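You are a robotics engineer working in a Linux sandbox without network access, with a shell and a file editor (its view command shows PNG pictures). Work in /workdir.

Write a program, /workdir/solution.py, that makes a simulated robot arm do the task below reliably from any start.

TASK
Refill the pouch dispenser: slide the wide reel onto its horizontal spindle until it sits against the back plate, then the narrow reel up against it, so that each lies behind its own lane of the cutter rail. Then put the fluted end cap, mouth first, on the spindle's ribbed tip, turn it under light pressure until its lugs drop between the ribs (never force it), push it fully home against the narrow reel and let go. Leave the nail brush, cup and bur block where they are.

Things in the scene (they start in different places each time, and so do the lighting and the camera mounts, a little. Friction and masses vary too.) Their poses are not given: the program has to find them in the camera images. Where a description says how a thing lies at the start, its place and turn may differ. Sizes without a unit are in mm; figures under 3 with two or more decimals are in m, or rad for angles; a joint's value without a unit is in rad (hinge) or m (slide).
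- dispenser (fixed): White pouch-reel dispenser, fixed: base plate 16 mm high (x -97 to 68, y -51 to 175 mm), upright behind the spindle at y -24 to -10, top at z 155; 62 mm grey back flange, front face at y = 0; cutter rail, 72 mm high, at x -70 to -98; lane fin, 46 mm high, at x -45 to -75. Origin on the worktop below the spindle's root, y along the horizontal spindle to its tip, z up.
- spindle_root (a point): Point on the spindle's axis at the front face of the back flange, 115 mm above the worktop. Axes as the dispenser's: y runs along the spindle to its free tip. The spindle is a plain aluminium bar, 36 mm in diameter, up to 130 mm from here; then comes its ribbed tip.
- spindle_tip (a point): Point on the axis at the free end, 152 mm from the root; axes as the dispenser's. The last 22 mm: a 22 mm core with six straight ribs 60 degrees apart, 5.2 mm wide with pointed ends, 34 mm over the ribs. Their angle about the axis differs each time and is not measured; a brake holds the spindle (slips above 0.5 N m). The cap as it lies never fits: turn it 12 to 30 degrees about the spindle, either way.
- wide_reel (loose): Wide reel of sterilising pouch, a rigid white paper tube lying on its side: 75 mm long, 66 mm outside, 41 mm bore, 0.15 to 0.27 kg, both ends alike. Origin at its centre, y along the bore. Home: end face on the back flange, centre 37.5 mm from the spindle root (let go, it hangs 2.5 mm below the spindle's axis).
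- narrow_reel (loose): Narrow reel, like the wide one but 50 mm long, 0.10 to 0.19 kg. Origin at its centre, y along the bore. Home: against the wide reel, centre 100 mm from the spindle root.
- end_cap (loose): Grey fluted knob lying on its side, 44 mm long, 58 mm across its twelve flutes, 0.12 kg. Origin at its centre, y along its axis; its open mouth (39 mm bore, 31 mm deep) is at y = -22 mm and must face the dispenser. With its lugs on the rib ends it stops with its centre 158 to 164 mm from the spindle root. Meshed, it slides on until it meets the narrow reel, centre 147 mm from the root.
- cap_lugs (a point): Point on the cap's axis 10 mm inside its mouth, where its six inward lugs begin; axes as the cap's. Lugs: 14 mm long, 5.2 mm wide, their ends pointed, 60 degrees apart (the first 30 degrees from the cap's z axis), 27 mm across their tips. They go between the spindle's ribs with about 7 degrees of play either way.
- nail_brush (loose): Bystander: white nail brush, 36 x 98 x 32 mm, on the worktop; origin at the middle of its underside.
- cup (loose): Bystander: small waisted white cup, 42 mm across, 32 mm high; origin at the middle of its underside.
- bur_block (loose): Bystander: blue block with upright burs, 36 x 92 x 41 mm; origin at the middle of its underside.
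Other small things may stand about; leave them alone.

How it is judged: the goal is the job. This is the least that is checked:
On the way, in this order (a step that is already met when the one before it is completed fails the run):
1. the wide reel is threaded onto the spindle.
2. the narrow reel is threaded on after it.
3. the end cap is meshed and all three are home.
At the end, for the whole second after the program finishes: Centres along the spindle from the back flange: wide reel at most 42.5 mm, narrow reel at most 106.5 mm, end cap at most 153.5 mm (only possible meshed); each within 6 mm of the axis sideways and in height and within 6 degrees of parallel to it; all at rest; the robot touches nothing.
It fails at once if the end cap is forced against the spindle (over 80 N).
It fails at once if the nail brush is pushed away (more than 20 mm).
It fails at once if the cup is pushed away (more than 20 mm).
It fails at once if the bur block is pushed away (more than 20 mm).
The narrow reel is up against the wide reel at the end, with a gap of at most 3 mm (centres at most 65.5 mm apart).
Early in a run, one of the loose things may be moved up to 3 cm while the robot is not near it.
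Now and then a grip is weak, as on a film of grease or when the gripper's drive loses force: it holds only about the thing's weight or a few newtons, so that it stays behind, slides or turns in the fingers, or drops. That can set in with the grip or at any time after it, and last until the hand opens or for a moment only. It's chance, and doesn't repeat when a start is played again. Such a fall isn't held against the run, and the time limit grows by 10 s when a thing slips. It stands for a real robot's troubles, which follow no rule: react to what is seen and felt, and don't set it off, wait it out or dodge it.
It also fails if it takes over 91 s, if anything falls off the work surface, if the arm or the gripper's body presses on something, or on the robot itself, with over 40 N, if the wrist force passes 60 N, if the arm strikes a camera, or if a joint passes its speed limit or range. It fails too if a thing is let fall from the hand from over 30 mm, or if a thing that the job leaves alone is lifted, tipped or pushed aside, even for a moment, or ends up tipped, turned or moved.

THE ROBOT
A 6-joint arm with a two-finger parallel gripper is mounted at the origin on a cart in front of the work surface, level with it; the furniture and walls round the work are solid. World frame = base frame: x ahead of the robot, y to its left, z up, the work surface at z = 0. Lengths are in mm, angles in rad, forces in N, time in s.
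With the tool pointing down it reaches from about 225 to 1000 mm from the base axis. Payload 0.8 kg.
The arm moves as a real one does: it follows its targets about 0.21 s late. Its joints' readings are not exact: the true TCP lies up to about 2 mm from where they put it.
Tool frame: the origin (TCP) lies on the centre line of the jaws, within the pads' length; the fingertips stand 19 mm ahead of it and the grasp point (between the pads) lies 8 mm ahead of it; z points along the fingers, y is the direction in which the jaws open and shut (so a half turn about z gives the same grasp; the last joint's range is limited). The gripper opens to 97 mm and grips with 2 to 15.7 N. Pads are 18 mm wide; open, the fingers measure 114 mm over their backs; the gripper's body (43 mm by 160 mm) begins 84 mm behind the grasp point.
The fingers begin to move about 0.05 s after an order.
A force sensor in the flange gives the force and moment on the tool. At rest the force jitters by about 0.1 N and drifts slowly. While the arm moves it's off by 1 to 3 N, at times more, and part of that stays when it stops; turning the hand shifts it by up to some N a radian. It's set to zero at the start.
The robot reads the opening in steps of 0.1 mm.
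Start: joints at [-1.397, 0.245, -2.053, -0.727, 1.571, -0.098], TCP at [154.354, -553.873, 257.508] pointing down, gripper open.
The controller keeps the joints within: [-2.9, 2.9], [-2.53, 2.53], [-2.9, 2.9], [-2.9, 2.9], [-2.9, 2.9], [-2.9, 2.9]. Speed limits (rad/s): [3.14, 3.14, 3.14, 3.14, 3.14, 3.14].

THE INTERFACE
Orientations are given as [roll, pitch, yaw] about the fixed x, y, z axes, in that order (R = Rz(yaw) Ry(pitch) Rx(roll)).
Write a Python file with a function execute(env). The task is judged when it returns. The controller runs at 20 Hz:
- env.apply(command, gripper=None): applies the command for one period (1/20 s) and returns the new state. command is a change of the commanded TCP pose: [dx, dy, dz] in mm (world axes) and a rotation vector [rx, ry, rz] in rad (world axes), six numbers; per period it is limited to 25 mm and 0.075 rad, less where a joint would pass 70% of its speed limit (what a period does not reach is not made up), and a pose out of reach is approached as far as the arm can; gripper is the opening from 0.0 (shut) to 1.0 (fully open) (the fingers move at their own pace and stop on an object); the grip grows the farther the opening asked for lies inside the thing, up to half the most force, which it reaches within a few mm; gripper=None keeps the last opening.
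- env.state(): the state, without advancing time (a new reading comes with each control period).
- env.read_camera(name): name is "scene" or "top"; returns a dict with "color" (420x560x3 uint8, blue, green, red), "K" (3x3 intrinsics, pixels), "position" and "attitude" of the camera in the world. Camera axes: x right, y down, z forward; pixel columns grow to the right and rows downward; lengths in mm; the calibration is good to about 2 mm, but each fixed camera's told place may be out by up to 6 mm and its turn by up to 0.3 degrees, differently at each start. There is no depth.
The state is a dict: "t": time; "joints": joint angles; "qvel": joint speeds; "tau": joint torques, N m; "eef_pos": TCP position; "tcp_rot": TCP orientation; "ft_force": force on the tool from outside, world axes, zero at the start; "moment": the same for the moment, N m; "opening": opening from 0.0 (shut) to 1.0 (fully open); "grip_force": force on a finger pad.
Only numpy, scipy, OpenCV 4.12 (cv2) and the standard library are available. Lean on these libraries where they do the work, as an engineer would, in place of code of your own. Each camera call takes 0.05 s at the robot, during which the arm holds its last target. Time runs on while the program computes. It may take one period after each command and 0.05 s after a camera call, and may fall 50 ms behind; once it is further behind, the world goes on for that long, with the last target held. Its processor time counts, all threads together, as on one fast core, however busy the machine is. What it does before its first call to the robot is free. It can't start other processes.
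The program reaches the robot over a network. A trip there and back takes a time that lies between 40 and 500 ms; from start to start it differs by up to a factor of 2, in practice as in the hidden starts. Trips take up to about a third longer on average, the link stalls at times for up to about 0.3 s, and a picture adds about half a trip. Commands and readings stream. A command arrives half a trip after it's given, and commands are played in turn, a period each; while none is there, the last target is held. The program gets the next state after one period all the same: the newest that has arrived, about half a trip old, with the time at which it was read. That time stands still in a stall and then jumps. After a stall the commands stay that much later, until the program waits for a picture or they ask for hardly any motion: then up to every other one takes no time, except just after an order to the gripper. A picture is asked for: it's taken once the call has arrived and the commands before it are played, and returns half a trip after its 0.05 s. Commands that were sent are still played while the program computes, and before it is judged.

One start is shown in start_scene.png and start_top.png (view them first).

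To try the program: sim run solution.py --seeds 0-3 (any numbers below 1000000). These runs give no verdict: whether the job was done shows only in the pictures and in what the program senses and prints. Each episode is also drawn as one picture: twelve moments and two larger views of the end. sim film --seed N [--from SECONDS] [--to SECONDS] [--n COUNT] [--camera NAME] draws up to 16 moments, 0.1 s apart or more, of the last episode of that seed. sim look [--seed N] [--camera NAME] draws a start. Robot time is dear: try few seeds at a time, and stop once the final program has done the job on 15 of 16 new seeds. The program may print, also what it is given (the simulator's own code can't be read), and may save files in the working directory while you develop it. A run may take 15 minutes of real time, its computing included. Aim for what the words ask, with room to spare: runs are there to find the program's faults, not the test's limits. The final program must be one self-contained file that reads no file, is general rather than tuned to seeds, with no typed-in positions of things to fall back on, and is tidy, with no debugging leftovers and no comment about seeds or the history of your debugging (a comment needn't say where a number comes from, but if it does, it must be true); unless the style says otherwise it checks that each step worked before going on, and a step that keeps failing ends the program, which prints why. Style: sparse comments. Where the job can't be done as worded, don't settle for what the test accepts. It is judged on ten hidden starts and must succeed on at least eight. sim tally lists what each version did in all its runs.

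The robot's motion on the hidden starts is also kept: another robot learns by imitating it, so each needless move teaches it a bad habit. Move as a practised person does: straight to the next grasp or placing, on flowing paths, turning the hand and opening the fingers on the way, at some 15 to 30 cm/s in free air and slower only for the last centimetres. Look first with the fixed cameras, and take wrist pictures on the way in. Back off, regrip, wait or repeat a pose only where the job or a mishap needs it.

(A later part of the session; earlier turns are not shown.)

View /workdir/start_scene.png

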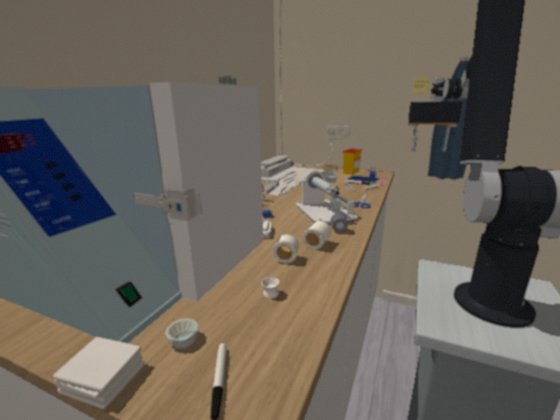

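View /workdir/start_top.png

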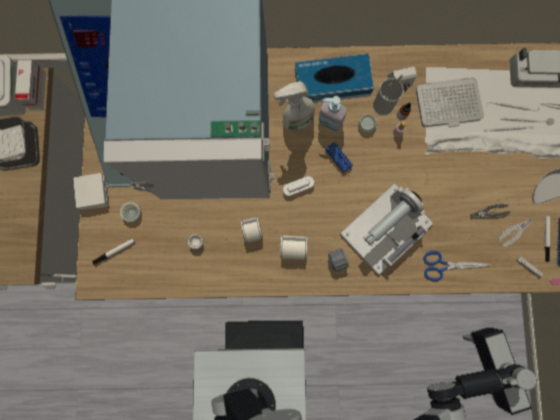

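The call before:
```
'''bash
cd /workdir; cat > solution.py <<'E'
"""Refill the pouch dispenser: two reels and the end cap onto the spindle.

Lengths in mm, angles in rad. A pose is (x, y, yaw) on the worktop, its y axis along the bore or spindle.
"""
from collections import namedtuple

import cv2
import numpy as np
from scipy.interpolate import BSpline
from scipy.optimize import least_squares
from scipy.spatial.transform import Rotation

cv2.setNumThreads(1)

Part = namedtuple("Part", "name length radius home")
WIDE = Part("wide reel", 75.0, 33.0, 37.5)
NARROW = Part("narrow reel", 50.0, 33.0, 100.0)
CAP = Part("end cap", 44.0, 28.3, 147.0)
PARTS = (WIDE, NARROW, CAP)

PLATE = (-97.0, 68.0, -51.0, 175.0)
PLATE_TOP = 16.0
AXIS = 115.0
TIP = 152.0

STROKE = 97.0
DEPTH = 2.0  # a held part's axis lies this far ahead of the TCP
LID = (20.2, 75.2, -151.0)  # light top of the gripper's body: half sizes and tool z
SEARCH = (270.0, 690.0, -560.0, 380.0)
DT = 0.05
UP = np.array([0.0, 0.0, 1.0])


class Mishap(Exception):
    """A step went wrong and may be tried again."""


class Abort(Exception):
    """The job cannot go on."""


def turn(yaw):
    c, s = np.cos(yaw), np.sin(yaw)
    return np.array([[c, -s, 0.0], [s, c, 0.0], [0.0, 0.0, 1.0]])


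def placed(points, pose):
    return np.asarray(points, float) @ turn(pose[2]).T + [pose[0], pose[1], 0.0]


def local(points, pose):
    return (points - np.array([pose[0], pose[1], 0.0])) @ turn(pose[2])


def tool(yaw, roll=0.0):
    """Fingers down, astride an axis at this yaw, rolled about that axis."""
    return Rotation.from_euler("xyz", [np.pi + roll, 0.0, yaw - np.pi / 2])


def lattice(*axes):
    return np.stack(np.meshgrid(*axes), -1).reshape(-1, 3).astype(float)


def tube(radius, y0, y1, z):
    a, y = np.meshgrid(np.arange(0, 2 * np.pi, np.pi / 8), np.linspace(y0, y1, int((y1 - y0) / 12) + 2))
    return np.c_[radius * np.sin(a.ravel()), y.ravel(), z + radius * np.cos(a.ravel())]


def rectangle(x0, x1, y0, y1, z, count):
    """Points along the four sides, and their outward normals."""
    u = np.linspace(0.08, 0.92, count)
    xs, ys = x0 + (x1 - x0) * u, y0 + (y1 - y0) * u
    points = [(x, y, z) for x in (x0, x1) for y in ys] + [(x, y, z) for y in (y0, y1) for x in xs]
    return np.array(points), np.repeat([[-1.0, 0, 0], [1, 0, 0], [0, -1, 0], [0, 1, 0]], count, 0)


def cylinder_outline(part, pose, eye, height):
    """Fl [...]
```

View /tmp/a.png

```text
seed 1: ran (33.83 s, 0.33 s of it while the program computed)
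  peaks (forces smoothed over 0.04 s; joint_speed as a share of its limit): {'wrist_N': 12.44, 'joint_speed': 0.46}
  printed:
      find wide reel [4.2887e+02 2.4400e+00 1.1000e-01] 0.95
      find narrow reel [ 4.3117e+02 -2.1097e+02 -4.3000e-01] 0.95
      find end cap [ 4.8345e+02 -8.1040e+01  9.0000e-02] 0.93
      lid [-3.65  7.03  0.01] 0.79
      find wide reel [ 4.3263e+02 -3.8500e+00  1.1000e-01] 0.99
      lid [0.26 1.31 0.01] 0.8
      find narrow reel [ 434.6  -218.48   -0.45] 0.96
      lid [-0.02  0.24  0.  ] 0.8
      find end cap [ 4.8731e+02 -8.9570e+01  1.1000e-01] 0.94
seed 1 drawn, picture: /workdir/pics/film_19_1.png
1 run
pick 4.08 [208.1 395.2  81.6] [173.7 350.  105.8] 0.4 [-0.4 -0.1 -0.2] 0.01 92.0 0.0
pick 4.23 [208.1 395.2  53.4] [187.  366.  102.1] 0.3 [-0.8 -0.8 -0.5] -0.01 92.0 0.0
pick 4.38 [208.1 395.2  37.9] [202.7 382.7  92.3] 0.5 [0.3 1.1 1.4] -0.01 92.0 0.0
pick 4.53 [208.1 395.2  35. ] [208.6 390.   69.4] 0.4 [0.2 0.2 0.4] -0.01 92.0 0.0
pick 4.68 [208.1 395.2  35. ] [209.6 392.6  49.5] 0.1 [-0.5 -0.2 -0.6] -0.02 92.0 0.0
pick 4.83 [208.1 395.2  35. ] [209.2 393.7  39.8] 0.1 [0.1 0.3 0. ] -0.02 92.0 0.0
pick 4.97 [208.1 395.2  35. ] [208.7 394.3  37.2] 0.1 [-1.  -0.2  0.1] 0.00 89.6 0.0
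carry 5.14 [208.1 395.2  38.9] [208.3 394.7  36.5] 0.0 [-2.1  0.1  0.7] -0.03 66.2 3.2
carry 5.28 [208.1 395.2  59.4] [208.3 394.7  36.5] 0.1 [-1.3  1.1  4.6] 0.00 66.2 7.8
carry 5.42 [208.1 395.2  96.5] [208.3 394.7  36.5] 0.1 [ 1.  -2.2  4.1] 0.01 66.2 7.8
carry 5.59 [191.5 382.  125.2] [206.6 397.   45.8] -0.7 [ 0.1  0.9 -2.8] -0.00 66.2 7.8
carry 5.73 [159.3 356.4 130.2] [205.7 398.1  70.5] -0.9 [ 0.3  1.5 -1.9] -0.00 66.2 7.8
carry 5.88 [126.9 330.5 130.8] [199.2 394.9 102.4] -0.8 [ 0.4  1.4 -1.6] -0.02 66.2 7.8
carry 6.03 [ 94.5 304.7 129.5] [177.2 376.3 119.9] -0.6 [-0.4 -0.3  0.4] 0.00 66.2 7.8
carry 6.19 [ 62.8 278.  127.6] [146.  351.5 125. ] -0.7 [ 2.   1.6 -1.5] 0.01 66.2 7.8
carry 6.33 [ 32.6 249.6 125. ] [118.3 328.8 126.7] -0.5 [ 0.4  0.6 -3.1] 0.02 66.2 7.8
carry 6.49 [  8.8 221.4 121.4] [ 83.8 299.  128.4] -0.2 [ 1.6 -0.7 -2.3] 0.03 66.2 7.8
carry 6.64 [  0.4 203.3 117.9] [ 53.5 271.7 126.3] -0.2 [ 1.7  0.5 -1.5] 0.04 66.2 7.8
carry 6.78 [ -0.  199.5 117. ] [ 29.4 246.5 123.7] -0.2 [ 2.5  1.4 -2.3] 0.05 66.2 7.8
carry 6.94 [ -0.  199.5 117. ] [ 10.2 220.8 119.9] -0.2 [ 2.9  0.9 -1. ] 0.05 66.2 7.8
thread 7.62 [ -0.  197.8 117. ] [  0.6 200.2 117.8] -0.0 [ 3.   1.  -1.6] 0.03 66.2 7.8
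thread 7.78 [ -0.  192.5 117. ] [  0.5 200.  117.8] -0.0 [ 3.1  0.7 -1.2] 0.06 66.2 7.8
thread 7.95 [ -0.  187.2 117. ] [  0.2 198.5 117.7] -0.0 [ 3.2  0.  -1. ] 0.04 66.2 7.8
thread 8.11 [ -0. 182. 117.] [ -0.2 193.7 117.8] -0.0 [ 3.1  0.7 -1.2] 0.04 66.2 7.8
thread 8.25 [ -0.  176.8 117. ] [ -0.3 189.1 117.8] -0.0 [ 2.7  1.4 -1.7] 0.04 66.2 7.8
thread 8.40 [ -0.  171.5 117. ] [ -0.3 184.5 117.8] -0.0 [ 3.2  0.6 -1.3] 0.04 66.2 7.8
thread 8.54 [ -0.  166.2 117. ] [ -0.3 179.6 117.8] -0.0 [ 3.   1.1 -1.9] 0.04 66.2 7.8
thread 8.71 [  0. 161. 117.] [ -0.3 173.9 117.8] -0.0 [ 2.7  0.5 -1.7] 0.05 66.2 7.8
thread 8.85 [ -0.  149.2 117. ] [ -0.3 168.9 117.8] -0.0 [ 2.9  0.5 -1.2] 0.03 66.2 7.8
thread 9.01 [ -0.  134.3 117. ] [ -0.3 163.4 117.8] -0.0 [ 2.9  0.8 -2.3] 0.05 66.2 7.8
thread 9.16 [  0.  119.3 117. ] [ -0.3 154.7 117.8] -0.0 [ 2.9  0.6 -0.9] 0.06 66.2 7.8
thread 9.27 [  0.  104.2 117. ] [ -0.2 145.  117.8] -0.0 [ 3.3  1.2 -2.3] 0.05 66.2 7.8
thread 9.45 [ -0.   89.2 117. ] [ -0.3 127.3 117.7] -0.0 [ 3.1  1.  -1.6] 0.06 66.2 7.8
thread 9.61 [ -0.   74.2 117. ] [ -0.3 111.6 117.7] -0.0 [ 2.8  1.2 -1.2] 0.05 66.2 7.8
thread 9.76 [ -0.   59.3 117. ] [ -0.3  96.7 117.7] -0.0 [ 2.8  0.5 -1.1] 0.05 66.2 7.8
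thread 9.88 [  0.   46.7 117. ] [ -0.3  84.2 117.7] -0.0 [ 2.8  0.5 -1.5] 0.04 66.2 7.8
thread 10.05 [ -0.  42. 117.] [ -0.3  67.6 117.7] -0.0 [ 4.3 -0.1 -0.6] 0.05 66.2 7.8
thread 10.21 [  0.  40. 117.] [ -0.3  53.1 117.7] -0.0 [ 2.8 -0.3 -1.3] 0.05 66.2 7.8
thread 10.34 [  0.   38.2 117. ] [ -0.3  45.7 117.7] -0.0 [ 3.1 -0.3 -1.4] 0.05 66.2 7.8
thread 10.48 [ -0.   36.4 117. ] [ -0.3  41.9 117.7] -0.0 [ 3.6  0.3 -0.9] 0.07 66.2 7.8
thread 10.63 [ -0.   34.6 117. ] [ -0.3  39.5 117.8] -0.0 [ 3.3  0.4 -2.1] 0.03 66.2 7.8
thread 10.81 [ -0.   32.8 117. ] [ -0.3  38.8 117.2] -0.0 [2.4 9.  3.9] -0.04 66.2 7.9
run 10.96 [ -0.   32.8 117. ] [ -0.2  38.1 116.6] -0.0 [ 2.3 11.5  5.2] -0.04 66.2 7.9
approach 11.07 [  0.   33.8 117.3] [ -0.1  36.5 116.7] -0.0 [2.9 0.5 0.7] 0.06 67.3 0.0
approach 11.26 [  0.1  47.8 122.2] [  0.2  32.1 118.5] 0.0 [2.8 0.3 0.3] 0.04 89.5 0.0
approach 11.40 [  0.5  79.  132.1] [ -0.3  32.1 118.3] 0.0 [3.  0.2 0.1] 0.04 91.9 0.0
approach 11.55 [  2.  114.6 141.8] [ -0.6  37.3 117.6] -0.0 [ 2.8 -0.4  0.5] 0.05 92.0 0.0
approach 11.68 [  3.5 135.8 146.3] [ -1.7  56.4 123.1] -0.0 [ 1.5 -0.2 -0.6] 0.04 92.0 0.0
approach 11.86 [  5.8 157.2 149.4] [ -3.1  92.1 135.2] -0.0 [2.4 1.1 0.9] 0.05 92.0 0.0
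approach 11.99 [  9.3 178.6 149.5] [ -2.1 115.7 141.7] -0.0 [ 2.1 -1.6 -0.5] 0.05 92.0 0.0
approach 12.16 [ 13.  199.1 143.8] [  0.2 141.  146.6] -0.0 [ 2.1 -0.2 -0.9] 0.05 92.0 0.0
approach 12.31 [ 16.2 216.5 131.5] [  3.3 162.6 148.5] 0.0 [ 0.9 -0.7 -0.3] 0.01 92.0 0.0
approach 12.46 [ 18.3 228.6 116.2] [  7.  183.4 146.2] 0.0 [0.  0.4 1.2] 0.01 92.0 0.0
approach 12.58 [ 19.3 233.8 106.8] [ 10.  199.3 139.9] 0.1 [-0.   0.5 -0.1] -0.02 92.0 0.0
pick 13.06 [ 20.2 234.9 104.8] [ 15.9 229.8 111.1] 0.4 [-2.8  2.   0.2] -0.03 92.0 0.0
pick 13.20 [ 31.4 237.1 102.3] [ 17.1 231.8 108.5] 0.3 [-3.4  2.   0.8] -0.04 92.0 0.0
pick 13.35 [ 55.1 241.9  93.7] [ 18.8 233.3 106.9] 0.1 [-2.6  1.3  0.4] -0.02 92.0 0.0
pick 13.50 [ 58.8 242.7  63.1] [ 25.2 235.  105. ] 0.1 [-3.5  2.2  0.6] -0.02 92.0 0.0
pick 13.65 [ 58.8 242.7  42. ] [ 41.3 238.5  99.4] 0.1 [-2.2  1.2 -0. ] -0.03 92.0 0.0
pick 13.80 [ 58.8 242.7  35. ] [ 54.5 240.1  81.2] 0.2 [-3.1  0.4  0.1] -0.02 92.0 0.0
pick 13.96 [ 58.8 242.7  35. ] [ 58.4 241.8  55.7] -0.0 [-2.4  2.9  0.7] -0.04 92.0 0.0
pick 14.10 [ 58.8 242.7  35. ] [ 59.  242.7  41.5] -0.2 [-2.8  2.1  0. ] -0.05 92.0 0.0
pick 14.25 [ 58.8 242.7  35. ] [ 59.  242.5  37.2] -0.1 [-2.7  1.7  0.8] -0.04 91.8 0.0
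carry 14.41 [ 58.8 242.7  36. ] [ 59.1 242.2  36.6] 0.0 [-2.8  2.3  0.1] -0.03 73.5 0.0
carry 14.56 [ 58.8 242.7  50.9] [ 59.  242.2  36.4] 0.1 [-3.3  3.6  3.2] -0.05 66.3 7.8
carry 14.70 [ 58.8 242.7  81.2] [ 59.  242.2  36.4] 0.1 [-3.2  3.6  4.1] -0.04 66.3 7.8
carry 14.86 [ 58.8 242.7  97.9] [ 58.5 244.8  39.9] -0.7 [-3.   1.9 -2. ] -0.03 66.3 7.8
carry 15.00 [ 58.5 242.5 114.6] [ 58.5 244.5  60.2] -0.6 [-3.1  0.4 -0.7] -0.03 66.3 7.8
carry 15.16 [ 50.4 239.  128.1] [ 58.3 245.7  82.9] -0.6 [-2.5  1.4 -2. ] -0.03 66.3 7.8
carry 15.31 [ 35.5 232.5 130.7] [ 57.7 248.3  99.5] -0.8 [-1.9  1.7 -3.2] -0.01 66.3 7.8
carry 15.46 [ 20.6 225.2 128.3] [ 55.1 246.8 114.9] -0.7 [-1.2  0.5 -1.4] -0.00 66.3 7.8
carry 15.59 [  8.5 214.3 124.7] [ 46.1 242.4 122.9] -0.5 [-0.5  0.9 -1.8] -0.00 66.3 7.8
carry 15.76 [  2.2 202.1 121.2] [ 30.9 235.3 125.1] -0.4 [ 2.1  1.  -3.3] 0.03 66.3 7.8
carry 15.90 [  0.  188.  117.3] [ 18.7 226.1 126.6] -0.2 [ 1.9  0.4 -3. ] 0.03 66.3 7.8
carry 16.02 [ -0. 187. 117.] [ 10.9 217.5 124.5] -0.2 [ 2.1  0.6 -1.1] 0.04 66.3 7.8
carry 16.21 [ -0. 187. 117.] [  3.9 200.9 119.8] -0.1 [ 2.5  0.6 -1.8] 0.06 66.3 7.8
thread 16.96 [ -0.  183.5 117. ] [ -0.2 186.8 117.8] -0.0 [ 2.8  0.7 -1.3] 0.06 66.3 7.8
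thread 17.11 [ -0.  178.2 117. ] [ -0.2 186.7 117.8] -0.0 [ 2.7  1.  -1.1] 0.04 66.3 7.8
thread 17.24 [  0. 173. 117.] [ -0.2 185.2 117.8] -0.0 [ 3.   0.9 -1.9] 0.05 66.3 7.8
thread 17.41 [ -0.  167.8 117. ] [ -0.3 180.3 117.8] -0.0 [ 2.5  0.5 -1.9] 0.06 66.3 7.8
thread 17.52 [ -0.  162.5 117. ] [ -0.3 176.7 117.8] -0.0 [ 3.2  0.2 -1.8] 0.05 66.3 7.8
thread 17.71 [ -0.  157.2 117. ] [ -0.3 170.1 117.8] -0.0 [ 3.7  1.1 -2.2] 0.04 66.3 7.8
thread 17.86 [  0. 152. 117.] [ -0.3 165.4 117.8] -0.0 [ 4.   0.3 -0.9] 0.05 66.3 7.8
thread 17.98 [  0.  146.8 117. ] [ -0.3 161.3 117.8] -0.0 [ 2.6  1.1 -1.9] 0.03 66.3 7.8
thread 18.15 [ -0.  131.7 117. ] [ -0.3 155.5 117.8] -0.0 [ 3.2  0.2 -1.4] 0.05 66.3 7.8
thread 18.31 [  0.  116.8 117. ] [ -0.3 149.9 117.7] -0.0 [ 2.9  0.4 -1.8] 0.04 66.3 7.8
thread 18.43 [ -0.  107.1 117. ] [ -0.3 142.2 117.8] -0.0 [ 2.8  0.8 -1.6] 0.04 66.3 7.8
thread 18.61 [ -0.  103.7 117. ] [ -0.3 126.2 117.8] -0.0 [ 3.7  1.  -1.3] 0.06 66.3 7.8
thread 18.73 [ -0.  101.9 117. ] [ -0.3 115.3 117.8] -0.0 [ 2.  -0.2 -1.6] 0.03 66.3 7.8
thread 18.87 [  0.  100.1 117. ] [ -0.3 108.1 117.7] -0.0 [ 2.8  0.2 -0.8] 0.05 66.3 7.8
thread 19.05 [  0.   98.3 117. ] [ -0.3 103.6 117.7] -0.0 [ 3.   0.4 -2. ] 0.05 66.3 7.8
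thread 19.20 [ -0.   96.5 117. ] [ -0.3 101.7 117.5] -0.0 [ 2.3  1.6 -1.1] -0.00 66.3 7.8
thread 19.35 [ -0.   94.7 117. ] [ -0.1 100.8 117. ] 0.0 [4.2 5.9 1.2] -0.05 66.2 7.8
run 19.48 [  0.   94.1 117. ] [  0.1 100.3 116.8] 0.1 [ 3.4 10.8  4.9] 0.10 66.2 7.8
run 19.64 [  0.   94.1 117. ] [  0.2  99.  116.4] 0.1 [ 3.  11.9  5.2] 0.08 66.2 7.8
approach 19.81 [  0.1  99.6 123.9] [  0.1  93.2 118.7] 0.1 [ 2.6 -0.4  0. ] 0.03 82.4 0.0
approach 19.95 [  2.4 116.8 143.8] [  0.   93.  118.4] 0.1 [ 2.7  0.4 -0.2] 0.03 89.1 0.0
approach 20.09 [ 13.2 145.  170.3] [ -0.1  93.4 118.3] 0.0 [ 2.8  0.6 -1.4] 0.04 82.9 0.0
approach 20.26 [ 36.7 174.2 187.1] [ -0.8 103.8 130.2] 0.0 [ 4.1 -0.2 -0.8] 0.06 82.7 0.0
approach 20.41 [ 69.8 198.8 188.8] [  2.9 123.7 153. ] 0.0 [ 2.3  0.6 -0.7] 0.06 82.7 0.0
approach 20.55 [101.3 220.1 173. ] [ 17.3 148.2 174.4] 0.0 [1.9 0.1 0.4] 0.03 82.7 0.0
approach 20.70 [124.7 235.9 143. ] [ 43.4 174.3 186.8] 0.1 [ 3.4 -0.8  1.6] 0.05 82.7 0.0
approach 20.84 [137.6 244.6 114.7] [ 72.8 197.  184.1] 0.1 [ 1.6 -1.2 -0. ] 0.04 82.7 0.0
approach 21.00 [142.3 247.7 101.2] [103.1 216.6 169.4] 0.5 [1.7 1.1 0.6] 0.02 82.7 0.0
pick 21.47 [144.6 250.1  99.9] [138.9 242.8 107.6] 0.3 [-0.8  0.3  0.3] -0.01 82.7 0.0
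pick 21.62 [154.7 261.2  98. ] [140.8 245.1 104.1] 0.2 [-1.   0.3  0.2] -0.01 82.7 0.0
pick 21.77 [173.  281.4  93.2] [143.  247.7 102.3] 0.1 [-0.5 -0.4  0.5] -0.01 82.7 0.0
pick 21.92 [187.2 296.9  76. ] [149.2 254.5 100.4] 0.1 [-1.9  0.4  0.4] -0.01 82.7 0.0
pick 22.06 [187.2 296.9  48.4] [161.8 268.2  97.2] 0.1 [-0.4 -1.1  0.2] 0.00 82.7 0.0
pick 22.22 [187.2 296.9  33.2] [179.  286.4  88.4] 0.2 [0.7 0.  1.3] -0.01 82.7 0.0
pick 22.38 [187.2 296.9  30.3] [186.  294.3  65.7] 0.1 [-1.  -0.2  0.4] -0.00 82.7 0.0
pick 22.53 [187.2 296.9  30.3] [187.2 297.   43.9] -0.1 [-0.3  0.6 -0.2] -0.01 82.7 0.0
pick 22.68 [187.2 296.9  30.3] [187.1 297.5  34.1] -0.2 [-0.3 -0.2  0.5] -0.02 82.7 0.0
pick 22.83 [187.2 296.9  30.3] [187.2 297.3  32.1] -0.0 [-0.1 -0.1  0.4] -0.00 72.3 0.0
carry 22.98 [187.2 296.9  34.1] [187.4 297.1  31.8] 0.0 [-0.   1.9  4.1] -0.00 58.6 7.8
carry 23.13 [187.2 296.9  54.1] [187.4 297.1  31.7] 0.0 [-0.8  3.5  7.1] 0.01 58.6 7.8
carry 23.27 [187.2 296.9  90.5] [187.4 297.2  31.8] -0.0 [ 1.7 -0.8  3. ] -0.00 58.6 7.8
carry 23.43 [173.2 290.7 123.9] [186.5 298.4  40.9] -0.5 [ 0.5  0.6 -2. ] -0.00 58.6 7.8
carry 23.57 [136.3 274.4 130.4] [186.4 298.6  63.9] -0.6 [-1.   1.  -1.8] -0.00 58.6 7.8
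carry 23.73 [ 98.8 257.8 130.3] [180.4 298.4 100.3] -0.6 [-0.3  1.2 -1.8] -0.00 58.6 7.8
carry 23.88 [ 61.8 240.3 128. ] [158.2 286.6 119.8] -0.3 [ 1.3  0.9 -0.7] -0.01 58.6 7.8
carry 23.99 [ 26.9 219.4 124.7] [133.  273.1 126.2] -0.2 [ 3.9  0.9 -0.7] 0.03 58.6 7.8
carry 24.18 [  4.6 197.9 120.4] [ 88.8 252.8 127.6] -0.2 [1.9 0.3 0.4] 0.03 58.6 7.8
carry 24.32 [  0.  184.9 117.2] [ 54.7 237.6 127.3] -0.1 [ 1.7 -2.2 -0.3] 0.05 58.6 7.8
carry 24.48 [ -0. 184. 117.] [ 22.6 214.4 123.9] -0.1 [ 3.9 -0.6 -1.2] 0.05 58.6 7.8
carry 24.62 [ -0. 184. 117.] [  8.5 198.4 120.4] -0.1 [ 2.8  0.7 -2.2] 0.05 58.6 7.8
mesh 25.07 [ -0.  180.5 117. ] [  0.2 184.5 117.9] -0.0 [ 3.2  0.1 -1.2] 0.03 58.6 7.8
mesh 25.21 [  0.  175.2 117. ] [ -0.1 183.9 117.8] -0.0 [ 3.5  0.6 -0.6] 0.07 58.6 7.8
mesh 25.37 [  0. 170. 117.] [ -0.2 181.3 117.8] -0.0 [ 3.2  0.7 -1.5] 0.05 58.6 7.8
mesh 25.51 [  0. 166. 117.] [ -0.3 177.2 117.8] -0.0 [ 3.6  0.6 -1.8] 0.05 58.6 7.8
mesh 25.67 [ -0.  164.9 117. ] [ -0.3 172.  117.8] -0.0 [ 3.5  0.1 -1.2] 0.05 58.6 7.8
mesh 25.82 [ -0.  163.8 117. ] [ -0.3 167.6 117.8] -0.0 [ 3.   1.1 -1.1] 0.04 58.6 7.8
mesh 25.93 [ -0.  162.8 117. ] [ -0.3 165.8 117.8] -0.0 [ 3.4  0.8 -0.9] 0.05 58.6 7.8
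mesh 26.12 [ -0.  161.7 117. ] [ -0.3 164.1 117.8] -0.0 [ 2.7  0.1 -1.6] 0.04 58.6 7.8
mesh 26.25 [  0.  160.6 117. ] [ -0.3 163.1 117.8] -0.0 [ 3.2  0.3 -1.7] 0.03 58.6 7.8
mesh 26.39 [  0.  159.5 117. ] [ -0.2 162.2 117.7] -0.0 [ 3.2  1.2 -1.4] 0.06 58.6 7.8
mesh 26.55 [ -0.  158.6 117. ] [ -0.1 161.6 117.3] 0.0 [ 3.3  2.5 -1.1] 0.04 58.6 7.8
mesh 26.72 [  0.  158.1 117. ] [ -0.1 160.8 117. ] 0.0 [ 2.7  4.4 -1.2] 0.03 58.4 7.8
mesh 26.80 [  0.1 158.  117. ] [ -0.1 160.6 116.8] -0.0 [1.9 6.6 1.1] 0.02 58.4 7.8
mesh 27.01 [  0.2 158.4 117. ] [ -0.3 160.3 116.6] -0.1 [6.7 9.2 2. ] -0.01 58.4 7.8
mesh 27.17 [  0.3 159.3 117. ] [ -0.9 159.6 116.5] -0.9 [ 9.4  6.9 -0.3] 0.02 58.2 7.8
mesh 27.31 [  0.4 159.5 117. ] [ -1.5 158.9 116.6] -2.8 [ 8.4  4.9 -2.1] 0.03 58.2 7.8
mesh 27.46 [  0.5 159.4 116.9] [ -1.9 158.6 116.9] -5.3 [ 7.2  4.3 -2.4] 0.08 58.2 7.8
mesh 27.61 [  0.6 159.1 116.9] [ -1.8 158.5 117.2] -7.9 [ 8.4  2.5 -1.8] 0.10 58.2 7.9
mesh 27.77 [  0.6 158.5 116.9] [ -1.5 158.3 117.5] -10.7 [ 8.4  2.  -2.5] 0.10 58.2 7.9
mesh 27.91 [  0.6 157.7 116.9] [ -1.4 158.1 117.6] -13.2 [ 9.   1.5 -3.4] 0.15 58.2 7.9
mesh 28.07 [  0.6 156.8 116.9] [ -1.1 158.  117.7] -15.4 [ 7.3  0.7 -2.6] 0.09 58.2 7.9
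mesh 28.21 [  0.6 155.9 116.9] [ -0.9 157.8 117.7] -16.1 [ 6.3  1.1 -2.9] 0.07 58.2 7.9
mesh 28.35 [  0.6 154.9 116.9] [ -0.8 157.2 117.8] -16.3 [ 4.9  0.4 -2.7] 0.08 58.2 7.9
mesh 28.51 [  0.6 153.8 116.9] [ -0.4 156.1 118. ] -16.4 [ 4.1  0.2 -1.8] 0.04 58.2 7.8
mesh 28.67 [  0.6 152.7 116.9] [ -0.1 155.2 117.9] -16.4 [ 3.8  0.7 -2.5] 0.04 58.2 7.8
mesh 28.82 [  0.6 151.6 116.9] [  0.1 154.3 117.9] -16.4 [ 4.3  0.4 -2.3] 0.08 58.2 7.8
mesh 28.97 [  0.6 150.5 116.9] [  0.2 153.2 117.9] -16.4 [ 4.3  0.5 -2.5] 0.06 58.2 7.8
mesh 29.12 [  0.6 149.5 116.9] [  0.4 152.2 117.9] -16.4 [ 5.   0.6 -2.3] 0.07 58.2 7.8
mesh 29.23 [  0.6 148.6 116.9] [  0.5 151.9 117.6] -16.4 [ 4.3  2.2 -1.3] -0.04 58.2 7.8
mesh 29.41 [  0.6 148.1 116.9] [  0.7 151.  117.2] -16.4 [ 4.   1.9 -3.4] 0.02 58.2 7.9
mesh 29.57 [  0.6 147.3 116.9] [  0.9 149.8 117.2] -16.4 [ 3.9  1.5 -3.3] -0.01 58.2 7.9
mesh 29.72 [  0.6 146.5 116.9] [  1.1 149.  117.2] -16.4 [ 3.3  1.9 -3.5] -0.04 58.2 7.9
mesh 29.87 [  0.6 145.8 116.9] [  1.2 148.1 117.5] -16.3 [ 3.3  1.9 -3.4] -0.03 58.2 7.9
mesh 29.98 [  0.6 145.1 116.9] [  1.3 147.5 117.6] -16.3 [ 3.3  2.8 -3.1] -0.07 58.2 7.9
mesh 30.17 [  0.6 144.6 116.9] [  1.6 146.6 117.9] -16.3 [3.8 5.2 0.1] -0.19 58.2 7.8
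mesh 30.32 [  0.6 144.6 116.9] [  1.6 145.8 118. ] -16.3 [5.2 6.8 1.6] -0.23 58.2 7.8
run 31.02 [  0.6 144.6 116.9] [  1.6 144.8 118. ] -16.3 [5.9 8.1 2.5] -0.28 58.2 7.8
run 31.18 [  0.6 144.6 116.9] [  1.5 144.2 118.3] -16.3 [ 4.1  1.5 -0.6] 0.05 59.9 0.0
run 31.32 [  0.5 152.9 120. ] [  1.  142.4 119. ] -16.2 [ 3.7  0.6 -0.7] 0.07 78.5 0.0
run 31.48 [  0.3 177.3 130.2] [  0.8 142.4 118.9] -16.2 [ 3.8  0.3 -0.5] 0.04 82.4 0.0
run 31.61 [  0.1 211.4 147.9] [  0.5 144.3 118.4] -16.3 [ 4.  -0.4 -0.7] 0.07 82.7 0.0
run 31.76 [  0.  233.  161.9] [ -2.4 162.7 123.6] -16.3 [ 3.9 -0.3 -0.6] 0.07 82.7 0.0
run 31.92 [ -0. 240. 167.] [  0.3 192.6 138.6] -11.9 [ 4.4 -0.3 -0.9] 0.07 82.7 0.0
run 32.08 [ -0. 240. 167.] [ -0.3 219.1 154.8] -5.6 [ 2.7  1.1 -1.9] 0.03 82.7 0.0
```

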